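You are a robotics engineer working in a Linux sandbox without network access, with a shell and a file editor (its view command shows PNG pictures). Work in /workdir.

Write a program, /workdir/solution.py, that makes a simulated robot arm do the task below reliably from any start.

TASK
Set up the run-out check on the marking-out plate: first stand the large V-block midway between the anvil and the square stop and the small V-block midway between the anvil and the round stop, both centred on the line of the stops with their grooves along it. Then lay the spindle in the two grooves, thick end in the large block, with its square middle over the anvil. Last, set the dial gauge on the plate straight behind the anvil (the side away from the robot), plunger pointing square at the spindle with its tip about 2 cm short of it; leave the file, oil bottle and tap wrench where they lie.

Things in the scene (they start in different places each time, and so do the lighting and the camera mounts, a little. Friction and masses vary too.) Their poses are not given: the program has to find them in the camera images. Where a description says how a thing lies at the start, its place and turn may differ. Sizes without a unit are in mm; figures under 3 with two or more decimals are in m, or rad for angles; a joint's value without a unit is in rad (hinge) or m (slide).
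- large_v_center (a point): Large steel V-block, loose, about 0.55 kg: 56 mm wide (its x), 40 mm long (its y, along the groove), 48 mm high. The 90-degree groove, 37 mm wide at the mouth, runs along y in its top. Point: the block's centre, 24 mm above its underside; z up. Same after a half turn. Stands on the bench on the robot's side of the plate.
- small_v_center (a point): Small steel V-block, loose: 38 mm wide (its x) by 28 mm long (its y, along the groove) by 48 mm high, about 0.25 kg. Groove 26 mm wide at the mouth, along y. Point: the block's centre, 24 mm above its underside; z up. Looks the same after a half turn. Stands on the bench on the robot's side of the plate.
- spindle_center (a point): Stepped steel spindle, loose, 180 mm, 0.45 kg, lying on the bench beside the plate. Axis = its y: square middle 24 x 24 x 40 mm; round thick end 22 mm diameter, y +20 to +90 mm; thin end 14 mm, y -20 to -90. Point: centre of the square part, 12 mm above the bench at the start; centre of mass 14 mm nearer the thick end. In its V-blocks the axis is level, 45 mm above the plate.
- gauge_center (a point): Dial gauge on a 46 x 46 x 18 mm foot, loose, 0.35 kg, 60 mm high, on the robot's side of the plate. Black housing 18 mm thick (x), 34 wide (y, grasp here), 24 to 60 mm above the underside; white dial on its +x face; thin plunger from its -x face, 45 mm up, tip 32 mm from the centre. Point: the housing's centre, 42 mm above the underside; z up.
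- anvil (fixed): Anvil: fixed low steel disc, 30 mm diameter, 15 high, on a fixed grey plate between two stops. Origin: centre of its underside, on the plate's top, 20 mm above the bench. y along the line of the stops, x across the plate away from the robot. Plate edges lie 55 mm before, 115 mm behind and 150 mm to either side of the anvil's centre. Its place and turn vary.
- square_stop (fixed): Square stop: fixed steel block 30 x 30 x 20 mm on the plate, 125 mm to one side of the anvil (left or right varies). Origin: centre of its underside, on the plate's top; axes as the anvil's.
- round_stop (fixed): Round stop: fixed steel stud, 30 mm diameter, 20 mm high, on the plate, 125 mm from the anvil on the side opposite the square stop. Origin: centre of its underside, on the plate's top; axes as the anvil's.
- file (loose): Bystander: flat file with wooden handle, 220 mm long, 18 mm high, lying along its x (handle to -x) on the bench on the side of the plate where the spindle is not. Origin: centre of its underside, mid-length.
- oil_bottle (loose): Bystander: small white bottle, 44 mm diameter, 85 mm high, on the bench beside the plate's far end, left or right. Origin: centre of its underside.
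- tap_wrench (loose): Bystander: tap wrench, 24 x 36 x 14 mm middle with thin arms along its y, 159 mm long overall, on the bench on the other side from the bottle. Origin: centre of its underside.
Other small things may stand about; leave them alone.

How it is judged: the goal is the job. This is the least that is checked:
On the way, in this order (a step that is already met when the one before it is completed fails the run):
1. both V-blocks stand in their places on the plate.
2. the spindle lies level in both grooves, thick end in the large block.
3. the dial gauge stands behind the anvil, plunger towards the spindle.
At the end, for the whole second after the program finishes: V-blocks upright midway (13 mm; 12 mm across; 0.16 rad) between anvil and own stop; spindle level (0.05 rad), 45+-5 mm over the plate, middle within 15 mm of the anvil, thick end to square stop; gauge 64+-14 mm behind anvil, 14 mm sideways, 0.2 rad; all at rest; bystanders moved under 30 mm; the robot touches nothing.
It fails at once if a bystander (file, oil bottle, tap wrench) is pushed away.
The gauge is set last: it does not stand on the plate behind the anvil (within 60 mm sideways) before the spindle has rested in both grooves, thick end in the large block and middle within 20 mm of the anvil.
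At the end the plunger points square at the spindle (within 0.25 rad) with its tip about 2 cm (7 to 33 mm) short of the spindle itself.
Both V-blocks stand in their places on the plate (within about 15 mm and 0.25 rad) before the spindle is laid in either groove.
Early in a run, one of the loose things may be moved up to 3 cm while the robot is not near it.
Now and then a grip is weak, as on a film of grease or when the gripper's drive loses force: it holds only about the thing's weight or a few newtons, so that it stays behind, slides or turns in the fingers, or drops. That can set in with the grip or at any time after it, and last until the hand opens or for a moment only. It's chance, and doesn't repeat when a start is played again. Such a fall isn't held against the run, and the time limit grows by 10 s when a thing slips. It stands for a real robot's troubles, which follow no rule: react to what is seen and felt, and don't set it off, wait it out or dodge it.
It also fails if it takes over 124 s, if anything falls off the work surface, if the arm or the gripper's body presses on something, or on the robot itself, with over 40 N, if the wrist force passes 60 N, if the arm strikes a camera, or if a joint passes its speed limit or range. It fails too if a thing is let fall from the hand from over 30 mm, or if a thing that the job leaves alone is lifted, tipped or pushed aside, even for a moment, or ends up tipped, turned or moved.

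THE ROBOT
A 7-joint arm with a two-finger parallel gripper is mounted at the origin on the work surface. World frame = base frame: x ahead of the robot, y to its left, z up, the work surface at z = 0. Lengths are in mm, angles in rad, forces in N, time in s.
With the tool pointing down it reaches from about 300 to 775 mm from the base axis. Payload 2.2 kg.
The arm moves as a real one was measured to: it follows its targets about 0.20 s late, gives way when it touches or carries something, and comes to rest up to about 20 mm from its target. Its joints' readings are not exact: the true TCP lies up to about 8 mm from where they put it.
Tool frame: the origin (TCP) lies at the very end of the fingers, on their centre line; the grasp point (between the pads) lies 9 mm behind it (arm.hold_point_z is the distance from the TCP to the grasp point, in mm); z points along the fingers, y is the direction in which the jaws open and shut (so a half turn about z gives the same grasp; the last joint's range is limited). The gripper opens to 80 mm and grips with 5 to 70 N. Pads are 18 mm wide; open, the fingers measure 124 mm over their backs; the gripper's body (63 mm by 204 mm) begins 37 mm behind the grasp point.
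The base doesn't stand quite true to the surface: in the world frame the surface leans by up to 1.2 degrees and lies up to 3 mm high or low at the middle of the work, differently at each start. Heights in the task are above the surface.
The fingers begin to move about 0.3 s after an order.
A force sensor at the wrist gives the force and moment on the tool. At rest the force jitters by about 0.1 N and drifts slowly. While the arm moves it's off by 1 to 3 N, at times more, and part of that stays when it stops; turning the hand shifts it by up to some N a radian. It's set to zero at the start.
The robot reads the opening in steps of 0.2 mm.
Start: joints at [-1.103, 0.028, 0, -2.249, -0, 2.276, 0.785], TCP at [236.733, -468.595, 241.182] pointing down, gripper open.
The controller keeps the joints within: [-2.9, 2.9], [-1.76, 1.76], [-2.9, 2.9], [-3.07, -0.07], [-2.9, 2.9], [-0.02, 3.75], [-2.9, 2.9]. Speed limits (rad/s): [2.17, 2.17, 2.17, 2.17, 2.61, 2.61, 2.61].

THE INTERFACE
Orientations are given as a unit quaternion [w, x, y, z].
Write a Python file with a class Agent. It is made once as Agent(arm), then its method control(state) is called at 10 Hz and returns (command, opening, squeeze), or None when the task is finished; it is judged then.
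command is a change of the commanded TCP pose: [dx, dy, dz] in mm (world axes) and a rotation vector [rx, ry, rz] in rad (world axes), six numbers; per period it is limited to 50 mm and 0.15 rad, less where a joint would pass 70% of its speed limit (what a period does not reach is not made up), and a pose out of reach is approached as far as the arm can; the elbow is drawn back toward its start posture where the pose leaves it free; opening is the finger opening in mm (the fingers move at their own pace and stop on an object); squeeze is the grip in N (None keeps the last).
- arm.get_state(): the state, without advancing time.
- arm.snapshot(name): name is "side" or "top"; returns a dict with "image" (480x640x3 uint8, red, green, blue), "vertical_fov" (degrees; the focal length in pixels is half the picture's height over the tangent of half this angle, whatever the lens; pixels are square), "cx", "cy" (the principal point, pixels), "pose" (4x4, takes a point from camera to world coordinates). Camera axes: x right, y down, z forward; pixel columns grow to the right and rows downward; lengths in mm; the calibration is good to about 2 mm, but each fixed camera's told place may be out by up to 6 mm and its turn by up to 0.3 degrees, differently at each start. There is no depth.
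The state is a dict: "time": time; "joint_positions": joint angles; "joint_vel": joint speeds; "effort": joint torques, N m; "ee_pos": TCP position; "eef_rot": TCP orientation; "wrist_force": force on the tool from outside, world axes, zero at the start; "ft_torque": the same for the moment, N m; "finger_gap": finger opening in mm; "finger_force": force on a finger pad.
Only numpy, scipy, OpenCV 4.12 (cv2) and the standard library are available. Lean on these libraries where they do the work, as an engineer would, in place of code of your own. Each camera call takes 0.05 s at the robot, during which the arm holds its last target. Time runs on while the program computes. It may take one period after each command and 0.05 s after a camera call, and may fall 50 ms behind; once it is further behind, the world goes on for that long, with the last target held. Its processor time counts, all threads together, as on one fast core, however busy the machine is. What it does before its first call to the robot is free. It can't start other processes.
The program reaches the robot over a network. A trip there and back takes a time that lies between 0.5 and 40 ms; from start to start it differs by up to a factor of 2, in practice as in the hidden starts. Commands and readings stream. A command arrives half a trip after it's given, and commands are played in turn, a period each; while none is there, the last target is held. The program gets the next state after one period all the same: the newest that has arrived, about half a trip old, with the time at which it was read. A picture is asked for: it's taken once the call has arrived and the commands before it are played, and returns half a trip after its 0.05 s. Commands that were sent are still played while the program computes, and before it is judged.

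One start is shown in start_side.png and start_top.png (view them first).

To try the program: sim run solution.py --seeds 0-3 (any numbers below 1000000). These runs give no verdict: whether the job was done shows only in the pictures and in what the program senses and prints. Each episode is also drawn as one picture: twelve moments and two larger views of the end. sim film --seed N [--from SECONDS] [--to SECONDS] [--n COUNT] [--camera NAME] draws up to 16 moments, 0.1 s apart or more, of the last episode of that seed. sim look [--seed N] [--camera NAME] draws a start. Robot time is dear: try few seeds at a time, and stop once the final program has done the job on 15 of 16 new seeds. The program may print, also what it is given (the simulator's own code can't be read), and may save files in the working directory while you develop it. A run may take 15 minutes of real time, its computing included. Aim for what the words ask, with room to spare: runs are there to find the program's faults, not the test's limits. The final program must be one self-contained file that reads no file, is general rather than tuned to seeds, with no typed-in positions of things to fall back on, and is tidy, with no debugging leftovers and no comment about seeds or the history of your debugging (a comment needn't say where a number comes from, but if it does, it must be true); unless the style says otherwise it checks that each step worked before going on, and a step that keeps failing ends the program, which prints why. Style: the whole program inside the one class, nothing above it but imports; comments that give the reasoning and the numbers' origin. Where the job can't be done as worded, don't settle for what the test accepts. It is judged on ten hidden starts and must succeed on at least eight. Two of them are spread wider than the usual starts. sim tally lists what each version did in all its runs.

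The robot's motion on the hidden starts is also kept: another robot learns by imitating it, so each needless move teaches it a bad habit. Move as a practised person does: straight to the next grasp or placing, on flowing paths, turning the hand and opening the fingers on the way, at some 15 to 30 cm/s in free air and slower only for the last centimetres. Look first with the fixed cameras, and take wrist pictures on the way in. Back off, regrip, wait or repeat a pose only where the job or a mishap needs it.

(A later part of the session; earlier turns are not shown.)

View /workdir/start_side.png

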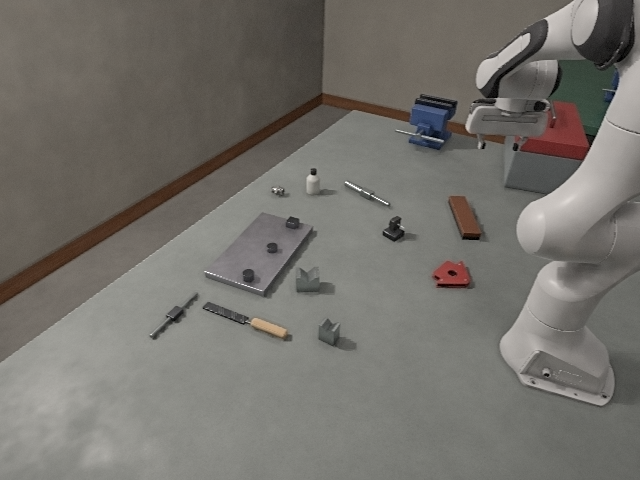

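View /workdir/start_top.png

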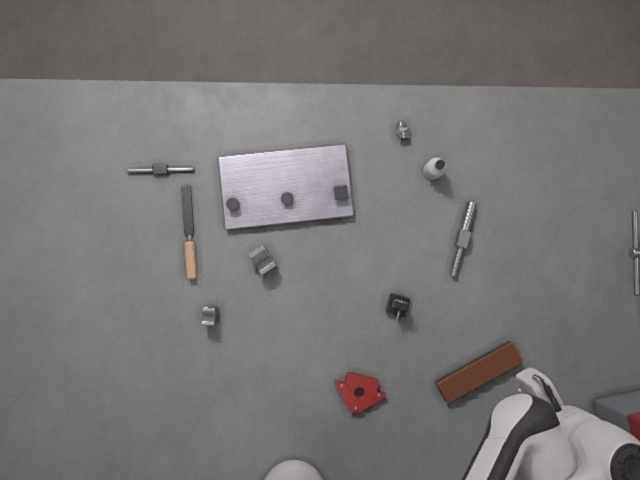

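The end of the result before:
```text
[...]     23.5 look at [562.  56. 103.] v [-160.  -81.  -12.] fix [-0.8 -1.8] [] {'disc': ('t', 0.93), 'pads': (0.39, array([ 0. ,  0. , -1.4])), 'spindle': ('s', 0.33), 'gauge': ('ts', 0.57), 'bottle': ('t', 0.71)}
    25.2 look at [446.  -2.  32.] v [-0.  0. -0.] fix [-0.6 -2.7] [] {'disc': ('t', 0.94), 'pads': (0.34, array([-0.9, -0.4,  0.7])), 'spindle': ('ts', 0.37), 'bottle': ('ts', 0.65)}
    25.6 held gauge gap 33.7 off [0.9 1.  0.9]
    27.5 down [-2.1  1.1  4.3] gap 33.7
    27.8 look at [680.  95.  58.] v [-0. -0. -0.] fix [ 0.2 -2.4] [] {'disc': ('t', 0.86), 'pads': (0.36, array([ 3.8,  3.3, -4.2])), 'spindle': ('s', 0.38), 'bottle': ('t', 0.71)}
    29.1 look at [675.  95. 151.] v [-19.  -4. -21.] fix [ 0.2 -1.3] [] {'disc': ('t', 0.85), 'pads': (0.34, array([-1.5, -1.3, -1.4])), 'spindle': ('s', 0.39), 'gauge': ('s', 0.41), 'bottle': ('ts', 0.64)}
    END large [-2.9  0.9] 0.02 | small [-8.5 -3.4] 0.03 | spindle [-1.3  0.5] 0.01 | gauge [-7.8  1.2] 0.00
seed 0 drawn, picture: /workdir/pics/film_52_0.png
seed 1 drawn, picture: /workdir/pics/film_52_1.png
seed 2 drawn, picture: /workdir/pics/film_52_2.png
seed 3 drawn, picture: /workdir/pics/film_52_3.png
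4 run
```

```bash
cd /workdir; cat > v2.py <<'E'
from rp import *
import sys
t=[]
for k in map(int,sys.argv[1:]):
    H=load(k); V=views(H[-1]); p=A.things['plate']; G=lambda x,y,z,f=1:Record(pos=p.pos+p.rot@[x,y,z],rot=p.rot)
    dr=[('spindle',G(0,0,45)),('gauge',G(64,0,30))]
    t+=[tile(V[0],p.pos+[25,0,25],(70,40),6.8,dr),tile(V[1],p.pos+[25,0,25],(70,40),6.8,dr)]
save(t,2)
E
python3 v2.py 9 7 10 8
```

View /workdir/pics/t0.png

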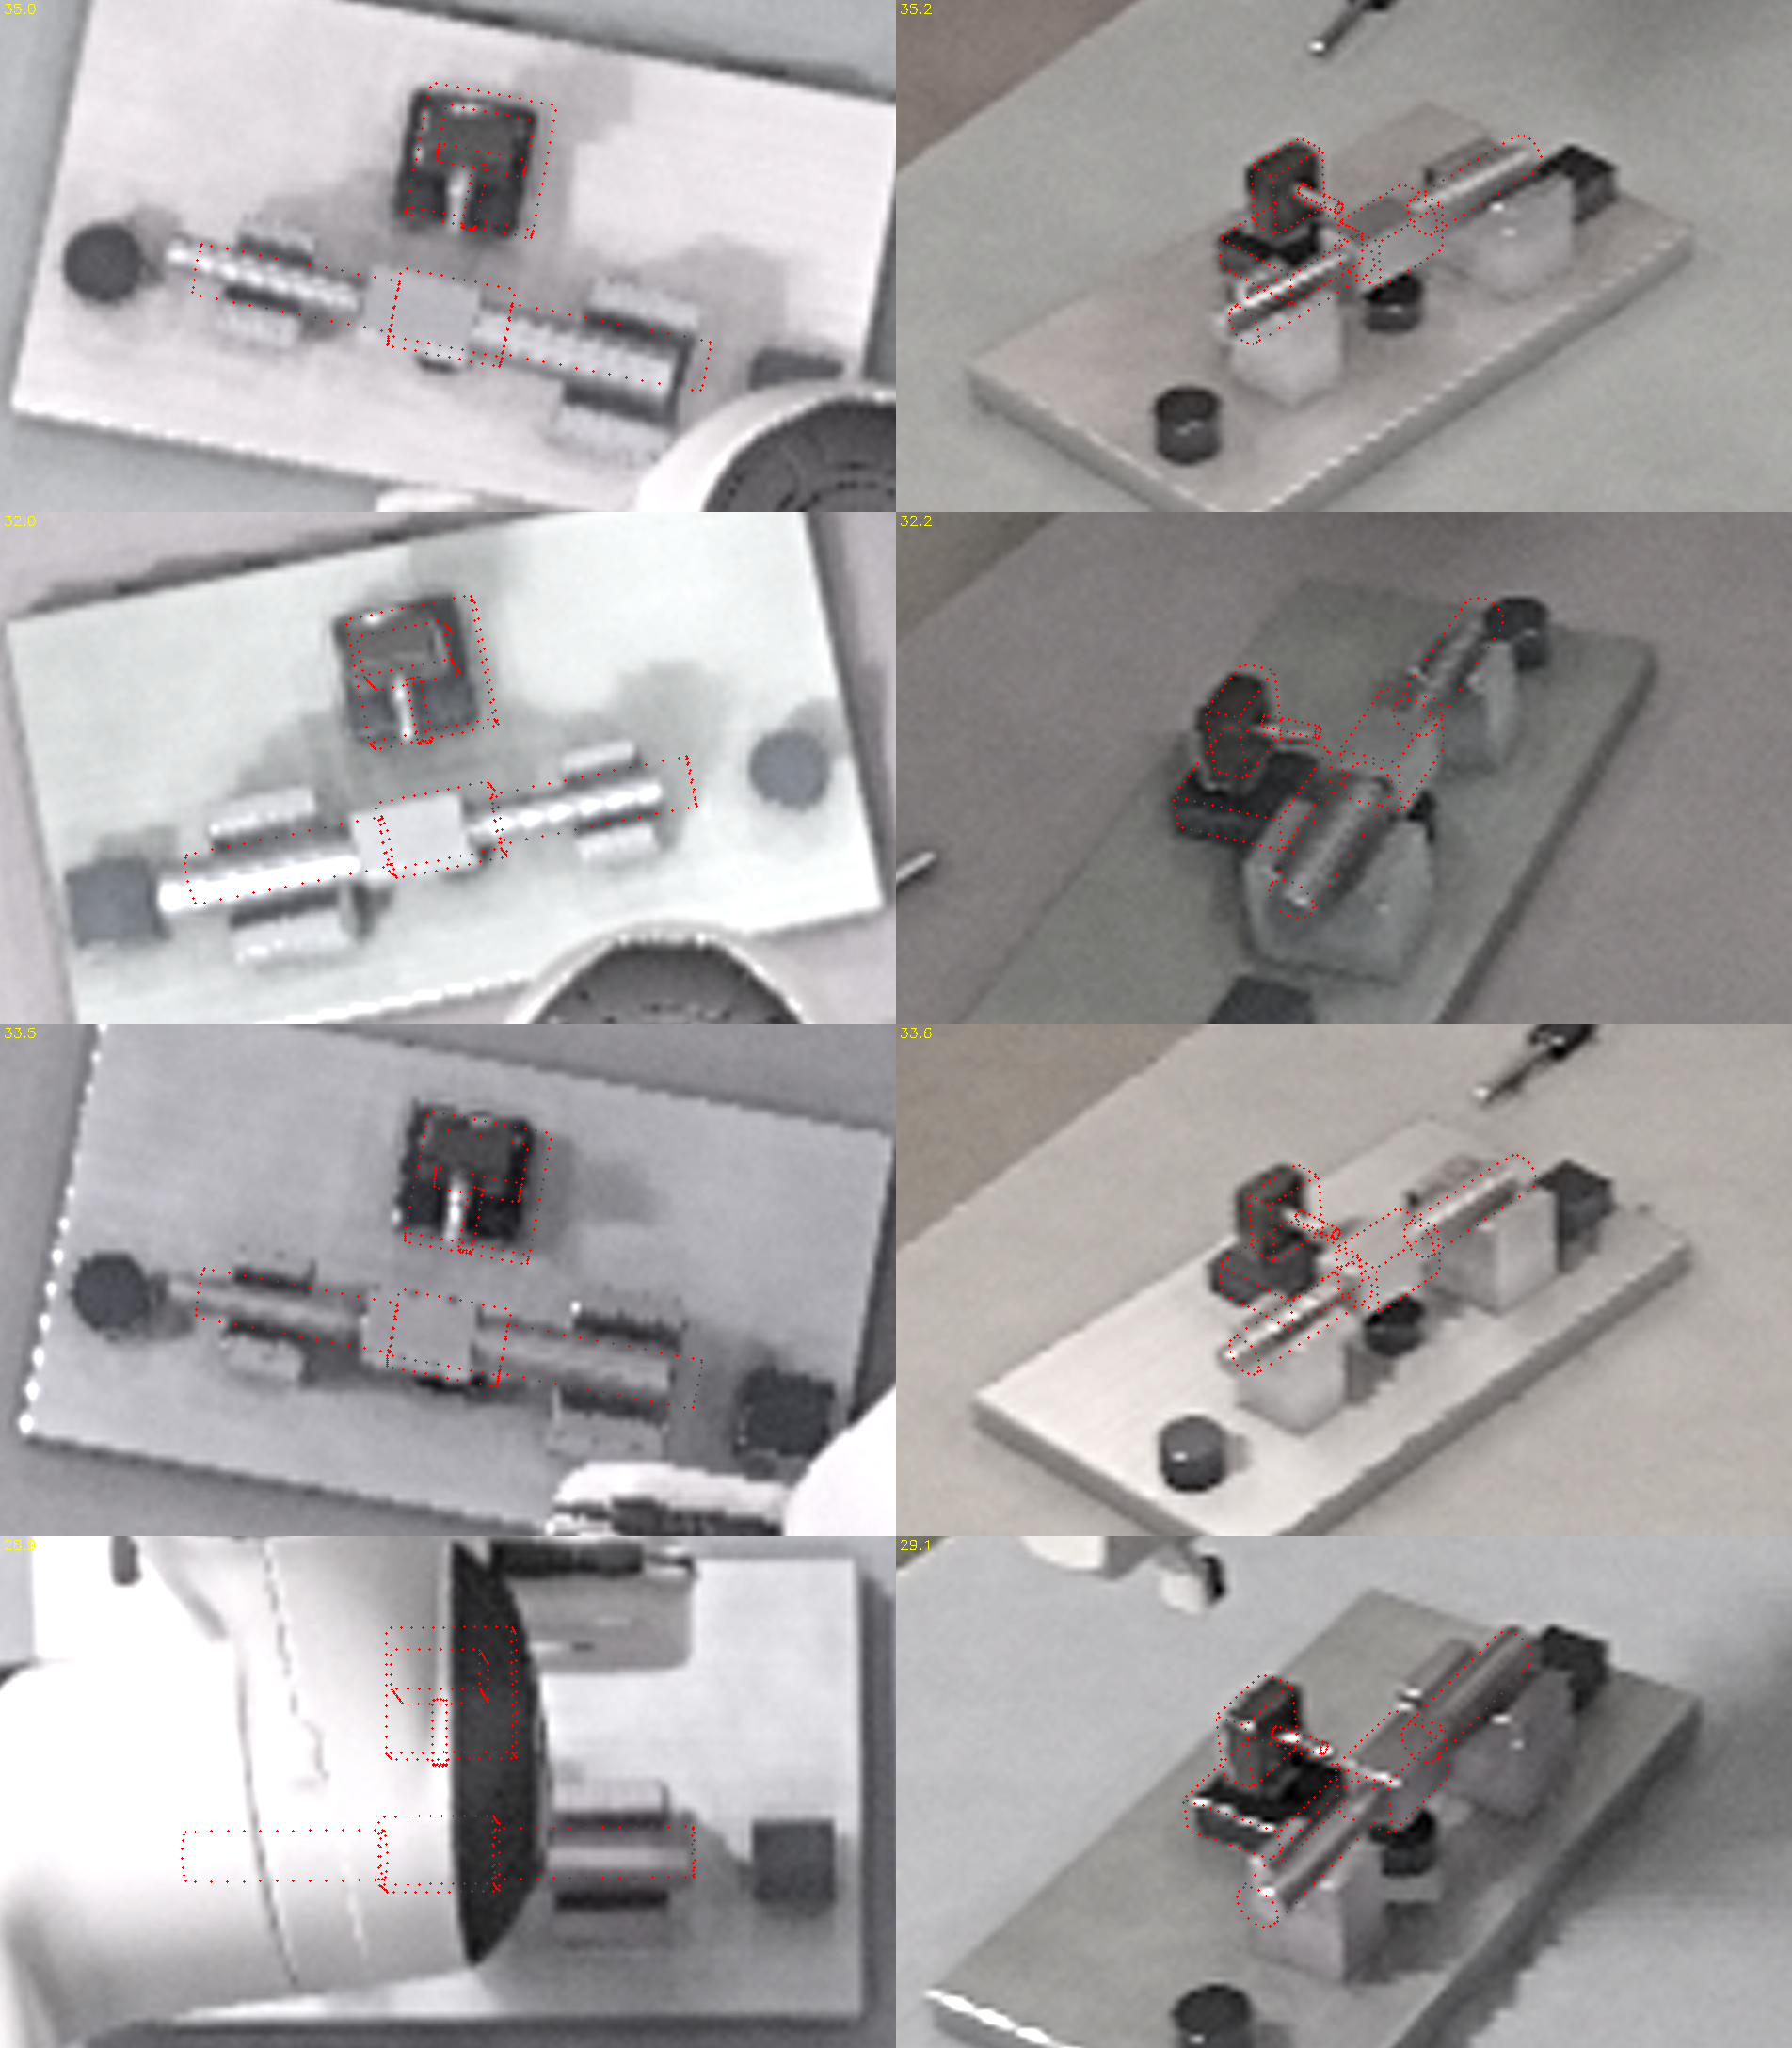

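```bash
cd /workdir; sed -i 's/t,rep,aim,want,ff,gain,F=/t,rep,aim,want,ff,gain,F,LD=/; s/load=(ff>10)\*1\./load=LD/; s/^for cols in .*/for cols in ([0,1,2,3,4,5,8,11],[0,1,2,3,4,5,8,11,6,7],[0,1,2,3,4,5,8,11,6,7,9,10,12,13]):/; s/tan,S\[:,3\]\])/tan,S[:,3],load*(r-550)\/100,np.diff(out,prepend=0)])/' fr5.py; python3 fr5.py 7 9 10; sed -i 's/^for par in.*/for par in []:/; s/def pads(gap,w=17,t=7,y=4,h=18,lo=0)/def pads(gap,w=14.5,t=7,y=3.6,h=17,lo=1)/; s/f.score>.42/f.score>.47/' cal.py; python3 cal.py 7 8 9 10; python3 lg.py 10 3.6 7.4 | cut -c1-150;  python3 lg.py 10 19.4 21.4 | cut -c1-150
```

```text
now [3.41 3.04 8.9  2.43] [4.19 2.59 8.99 2.05]
[0, 1, 2, 3, 4, 5, 8, 11] [3.1  2.59 8.33 2.15] [3.12 1.8  7.77 1.03]
[[-0.07  0.13  0.25  0.78  0.71 -1.46 -0.06  0.87]
 [ 0.04  0.01  0.56  1.14  0.08 -0.24 -0.6   0.42]
 [ 0.03 -0.3  -1.91  0.38  1.59 -0.85  0.87 -2.09]
 [-0.02  0.01 -0.35  0.68  0.74 -1.13  0.    0.82]]
[0, 1, 2, 3, 4, 5, 8, 11, 6, 7] [3.1  1.95 7.77 2.14] [3.07 1.36 6.62 1.01]
[[-0.1   0.09  0.06  0.47  0.86 -1.27 -0.12  0.88  0.05  0.13]
 [ 0.22 -0.18  1.22  0.12  1.3   0.08 -0.56  0.34 -0.4   0.49]
 [ 0.26  0.22 -0.28  3.83 -0.43 -2.85  1.42 -2.22 -0.29 -1.44]
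 [-0.02  0.04 -0.36  0.85  0.6  -1.21  0.01  0.82  0.02 -0.07]]
[0, 1, 2, 3, 4, 5, 8, 11, 6, 7, 9, 10, 12, 13] [3.01 1.9  7.46 2.09] [3.01 1.38 6.21 1.  ]
[[-0.2   0.06  0.19  0.13  0.28 -0.95  0.11  1.16  0.18  0.12 -0.28 -0.06 -0.22  0.15]
 [ 0.26 -0.18  1.75  0.06  0.99  0.25 -0.5   0.33 -0.47  0.48 -0.49 -0.02  0.03 -0.18]
 [-0.03  0.27  0.8   5.44 -0.46 -2.19  0.5  -3.5   0.09 -1.52 -2.4   0.15  1.02  0.6 ]
 [ 0.    0.03 -0.06  0.82  0.37 -1.03 -0.04  1.04 -0.02 -0.07 -0.3  -0.04  0.1  -0.08]]
[  2.23   1.85 292.47] [[-4.63  0.5   3.92  5.63]
 [ 7.88 -2.08  1.79  1.19]
 [-2.19  1.55 -0.4  -0.04]]
0.7346516265920682 [1.89 1.12] 14
3.60 [ 530.5 -176.3  177.8] -1.35 ref [ 20.0  29.5 -44.1] trim [-0.8 -1.9  0.1] F [-0.2 -0.9  1.4] M [-5 -5  0] op 80 gap 79.9 ff 0.0 cpu 0.00
3.70 [ 544.3 -157.0  151.9] -1.36 ref [ 14.2  17.9 -43.6] trim [-0.7 -1.9  0.0] F [ 0.6 -0.2  0.6] M [ 8 -8  0] op 80 gap 79.9 ff 0.0 cpu 0.00
3.80 [ 554.4 -141.1  124.4] -1.36 ref [  9.9   7.4 -40.0] trim [-0.7 -1.8 -0.1] F [0.7 1.5 0.8] M [12 -8 -1] op 80 gap 79.9 ff 0.0 cpu 0.00
3.90 [ 561.3 -131.4   98.0] -1.37 ref [  6.6   1.0 -34.4] trim [-0.6 -1.6 -0.3] F [0.1 1.0 0.1] M [ 9 -7 -1] op 80 gap 79.9 ff 0.0 cpu 0.00
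4.00 [ 565.5 -126.8   74.3] -1.37 ref [  4.1  -2.0 -27.4] trim [-0.7 -1.4 -0.5] F [ 0.8  1.1 -0.5] M [ 6 -7 -1] op 80 gap 79.9 ff 0.0 cpu 0.00
4.10 [ 567.8 -125.2   54.5] -1.37 ref [  2.4  -3.2 -19.4] trim [-0.8 -1.1 -0.8] F [ 0.3 -0.3 -0.8] M [ 2 -6  0] op 80 gap 79.9 ff 0.0 cpu 0.00
4.20 [ 568.9 -124.9   39.4] -1.38 ref [  1.4  -3.4 -11.1] trim [-1.0 -0.7 -1.2] F [-0.1  0.2 -0.5] M [ 2 -5 -1] op 80 gap 79.9 ff 0.0 cpu 0.00
4.30 [ 569.3 -125.4   29.6] -1.38 ref [ 0.9 -2.9 -4.0] trim [-1.2 -0.4 -1.6] F [ 0.4 -0.1 -0.8] M [ 0 -5  0] op 80 gap 79.9 ff 0.0 cpu 0.00
4.40 [ 569.7 -126.2   24.9] -1.38 ref [ 0.5 -2.1  0.4] trim [-1.2 -0.4 -1.6] F [-0.0 -0.1 -0.7] M [ 1 -4  0] op 0 gap 79.9 ff 0.0 cpu 0.00
4.50 [ 570.9 -127.4   24.4] -1.37 ref [-0.7 -0.9  0.8] trim [-1.2 -0.4 -1.6] F [-0.4  0.4  0.5] M [ 1  0 -1] op 0 gap 79.9 ff 0.0 cpu 0.01
4.65 [ 574.7 -127.4   25.0] -1.37 ref [-4.5 -1.0  0.2] trim [-1.2 -0.4 -1.6] F [ 0.3 -0.3  0.2] M [ 2 -4  1] op 0 gap 79.9 ff 0.0 cpu 0.04
4.81 [ 574.9 -127.5   25.0] -1.37 ref [-4.7 -0.8  0.2] trim [-1.2 -0.4 -1.6] F [ 0.2  0.2 -0.2] M [ 4 -3  0] op 0 gap 73.0 ff 0.0 cpu 0.00
4.91 [ 574.8 -128.0   24.9] -1.37 ref [-4.6 -0.3  0.3] trim [-1.2 -0.4 -1.6] F [-0.3 -0.3  0.4] M [-2  6  2] op 0 gap 63.5 ff 0.2 cpu 0.00
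5.01 [ 574.7 -128.5   24.7] -1.37 ref [-4.5  0.2  0.5] trim [-1.2 -0.4 -1.6] F [-0.9 -0.2  1.7] M [7 7 1] op 0 gap 55.7 ff 49.8 cpu 0.00
5.11 [ 575.0 -128.5   24.7] -1.38 ref [-4.8  0.2  0.5] trim [-0.6 -0.6 -1.8] F [-0.9 -0.5  1.6] M [ 4 12 -1] op 0 gap 55.7 ff 49.8 cpu 0.01
5.21 [ 575.3 -128.5   24.8] -1.38 ref [-5.0  0.1  3.2] trim [ 0.0 -0.7 -1.9] F [-0.7 -0.7  0.5] M [0 6 0] op 0 gap 55.7 ff 49.8 cpu 0.00
5.31 [ 575.6 -128.0   25.1] -1.38 ref [-1.6 -0.4 14.4] trim [ 0.6 -0.6 -2.4] F [-0.3  0.3 -5.4] M [7 0 0] op 0 gap 55.7 ff 49.8 cpu 0.00
5.41 [ 577.3 -127.6   28.5] -1.39 ref [ 9.6 -1.1 25.7] trim [ 1.0 -0.5 -3.0] F [-0.4  0.6 -5.8] M [ 7 -5  1] op 0 gap 55.7 ff 49.8 cpu 0.00
5.51 [ 580.8 -128.0   38.2] -1.41 ref [28.1 -1.1 24.1] trim [ 1.0 -0.5 -3.2] F [-3.1  0.3 -5.5] M [ 8 24  3] op 0 gap 55.7 ff 49.8 cpu 0.00
5.61 [ 593.2 -130.3   51.9] -1.44 ref [42.6  0.6 11.0] trim [ 1.0 -0.5 -3.2] F [-2.1  0.4 -4.3] M [ 1 19  5] op 0 gap 55.7 ff 49.8 cpu 0.00
5.71 [ 615.1 -132.9   65.1] -1.50 ref [46.3  2.7 -2.2] trim [ 1.1 -0.6 -3.2] F [ 0.4 -0.8 -3.1] M [-3  3  0] op 0 gap 55.7 ff 49.8 cpu 0.00
5.81 [ 641.1 -133.6   72.3] -1.57 ref [39.2  3.0 -9.9] trim [ 1.1 -0.6 -3.1] F [ 0.9 -0.3 -3.9] M [ -1 -12   0] op 0 gap 55.7 ff 49.8 cpu 0.00
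5.91 [ 664.4 -132.5   72.5] -1.63 ref [ 25.0   1.7 -15.2] trim [ 1.1 -0.6 -3.0] F [ 1.7 -1.4 -2.9] M [  0 -22  -3] op 0 gap 55.7 ff 49.8 cpu 0.00
6.01 [ 680.9 -130.7   66.9] -1.68 ref [  9.9  -0.1 -16.3] trim [ 1.0 -0.6 -3.0] F [ 1.4 -0.2 -4.0] M [  3 -27  -2] op 0 gap 55.7 ff 49.8 cpu 0.00
6.11 [ 688.1 -129.1   58.2] -1.70 ref [  2.8  -1.7 -10.2] trim [ 0.5 -0.4 -3.0] F [ 1.0  0.1 -4.8] M [  6 -20   0] op 0 gap 55.7 ff 49.8 cpu 0.00
6.21 [ 688.9 -128.6   50.8] -1.72 ref [ 1.9 -2.2 -5.4] trim [-0.7  0.1 -3.0] F [ 0.0  0.2 -5.3] M [ 6 -7  0] op 0 gap 55.7 ff 49.8 cpu 0.00
6.31 [ 688.8 -129.4   47.1] -1.72 ref [ 2.0 -1.4 -4.1] trim [-1.4  0.4 -3.0] F [-0.2  0.2 -5.1] M [ 5 -3 -1] op 0 gap 55.7 ff 49.8 cpu 0.00
6.41 [ 689.4 -130.8   45.8] -1.73 ref [ 1.4 -0.0 -5.3] trim [-1.5  0.2 -3.0] F [-0.2 -0.3 -4.8] M [ 0 -7  0] op 0 gap 55.7 ff 49.8 cpu 0.00
6.51 [ 690.7 -131.9   45.8] -1.74 ref [ 0.1  1.1 -7.8] trim [-1.3 -0.1 -3.0] F [-0.3 -0.2 -3.2] M [2 0 0] op 0 gap 55.7 ff 49.8 cpu 0.00
6.61 [ 691.7 -132.4   45.7] -1.74 ref [ -0.9   1.5 -10.3] trim [-1.0 -0.5 -3.0] F [-0.5 -0.3 -1.8] M [-2 16 -1] op 0 gap 55.7 ff 49.7 cpu 0.00
6.71 [ 692.4 -132.4   45.7] -1.74 ref [0.0 0.0 0.0] trim [-1.0 -0.5 -3.0] F [-0.5 -0.3 -0.3] M [-4 25  1] op 80 gap 55.7 ff 49.7 cpu 0.00
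6.81 [ 692.7 -132.4   45.7] -1.74 ref [-0.4 -0.0 -0.0] trim [-1.0 -0.5 -3.0] F [-0.4 -0.4  0.5] M [-6 27  1] op 80 gap 55.7 ff 49.7 cpu 0.01
6.96 [ 693.2 -132.8   45.7] -1.74 ref [-0.8  0.4 -0.0] trim [-1.0 -0.5 -3.0] F [-0.3  0.3 -0.2] M [ 1 19  1] op 80 gap 55.7 ff 49.7 cpu 0.08
7.18 [ 693.9 -133.0   46.4] -1.74 ref [-1.6  0.6 -0.8] trim [-0.7 -0.5 -2.9] F [-0.2 -0.1  0.2] M [ 1 -3  1] op 80 gap 69.1 ff 0.0 cpu 0.02
7.28 [ 694.2 -133.2   46.7] -1.74 ref [-1.9  0.8  1.6] trim [-0.4 -0.6 -2.9] F [-0.4 -0.2  0.1] M [-2 -3  1] op 80 gap 77.8 ff 0.0 cpu 0.00
7.38 [ 694.3 -133.2   46.9] -1.74 ref [-2.0  0.9 13.0] trim [-0.1 -0.7 -3.1] F [-0.4 -0.1 -0.5] M [3 2 0] op 62 gap 79.7 ff 0.0 cpu 0.00
19.40 [ 678.9 -149.3   95.7] -1.11 ref [ 9.3 20.0  0.5] trim [ 2.1 -1.4 -2.7] F [-0.1  0.3 -4.2] M [ 4 -8 -1] op 0 gap 23.6 ff 50.0 cpu 0.00
19.50 [ 682.3 -134.7   96.2] -1.23 ref [ 9.0 17.6  0.0] trim [ 2.0 -1.3 -2.7] F [ 0.6 -0.0 -4.3] M [ 3 -7  0] op 0 gap 23.6 ff 50.0 cpu 0.00
19.60 [ 685.0 -121.5   96.7] -1.33 ref [ 9.0 14.9 -0.5] trim [ 1.9 -1.2 -2.7] F [ 0.1 -0.4 -4.1] M [ 6 -8 -1] op 0 gap 23.6 ff 50.0 cpu 0.00
19.70 [ 687.2 -109.9   97.1] -1.42 ref [ 9.0 11.9 -0.8] trim [ 1.7 -1.0 -2.6] F [-0.1  0.1 -4.0] M [ 5 -5 -3] op 0 gap 23.6 ff 50.0 cpu 0.00
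19.80 [ 688.8 -100.0   97.4] -1.50 ref [ 9.1  8.9 -1.1] trim [ 1.5 -0.9 -2.6] F [ 0.1  0.1 -3.6] M [ 4 -6 -1] op 0 gap 23.6 ff 50.0 cpu 0.00
19.90 [690.1 -92.1  97.6] -1.57 ref [ 9.1  6.0 -1.4] trim [ 1.1 -0.7 -2.5] F [-0.8  0.6 -4.0] M [ 5 -7 -1] op 0 gap 23.6 ff 50.0 cpu 0.00
20.00 [691.4 -86.2  97.9] -1.62 ref [ 8.6  3.3 -5.2] trim [ 0.5 -0.4 -2.4] F [-0.3 -0.3 -3.7] M [ 8 -5 -1] op 0 gap 23.6 ff 50.0 cpu 0.00
20.10 [692.9 -82.4  97.0] -1.67 ref [  7.6   1.3 -13.5] trim [-0.3 -0.2 -2.0] F [-0.1  0.3 -3.4] M [ 5 -7 -1] op 0 gap 23.6 ff 50.0 cpu 0.00
20.20 [694.4 -80.7  92.5] -1.69 ref [  6.3   0.4 -19.4] trim [-1.1 -0.0 -1.7] F [ 0.1  0.8 -2.9] M [ 7 -6 -2] op 0 gap 23.6 ff 50.0 cpu 0.00
20.30 [696.1 -80.9  83.4] -1.71 ref [  4.6   0.7 -18.8] trim [-1.6 -0.2 -1.7] F [ 0.1 -0.3 -3.3] M [  1 -10  -1] op 0 gap 23.6 ff 50.0 cpu 0.00
20.40 [697.1 -81.3  72.2] -1.72 ref [  3.6   1.1 -11.0] trim [-2.1 -0.5 -1.7] F [ 0.5 -0.1 -4.3] M [-1 -6  1] op 0 gap 23.6 ff 50.0 cpu 0.00
20.50 [698.1 -80.9  63.7] -1.73 ref [ 2.6  0.7 -4.9] trim [-2.5 -0.6 -1.7] F [ 0.3  0.1 -4.3] M [  0 -16  -2] op 0 gap 23.6 ff 50.0 cpu 0.00
20.60 [700.0 -79.9  61.1] -1.73 ref [0.0 0.0 0.0] trim [-2.5 -0.6 -1.7] F [-1.0 -0.2 -0.3] M [27 15  8] op 48 gap 23.6 ff 50.0 cpu 0.00
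20.70 [701.2 -78.7  61.2] -1.74 ref [-1.2 -1.2 -0.1] trim [-2.5 -0.6 -1.7] F [ 0.1  0.2 -2.7] M [ 6 -5  3] op 48 gap 23.6 ff 50.0 cpu 0.01
20.86 [700.8 -78.6  60.6] -1.74 ref [-0.8 -1.3  0.5] trim [-2.5 -0.6 -1.7] F [-1.2 -0.6  0.5] M [27 13  8] op 48 gap 23.6 ff 50.0 cpu 0.04
21.01 [701.0 -78.2  60.6] -1.74 ref [-1.0 -1.7  0.5] trim [-2.2 -0.1 -1.7] F [ 0.1 -0.1  0.2] M [ 0 -1  0] op 48 gap 30.5 ff 0.0 cpu 0.01
21.11 [701.1 -77.7  60.6] -1.74 ref [-1.2 -2.2  3.1] trim [-1.8  0.5 -1.9] F [-0.1  0.1  0.0] M [ 0 -2  0] op 58 gap 40.2 ff 0.0 cpu 0.00
21.21 [701.2 -77.7  60.7] -1.74 ref [-1.7 -1.7 14.6] trim [-1.6  0.9 -2.5] F [-0.4  0.0 -0.3] M [ 3 -1  1] op 58 gap 46.9 ff 0.0 cpu 0.00
21.31 [702.4 -78.5  64.6] -1.74 ref [-4.9  0.9 26.0] trim [-1.1  1.0 -3.1] F [-0.0  0.4 -1.2] M [ 1 -3  1] op 58 gap 47.8 ff 0.0 cpu 0.00
```

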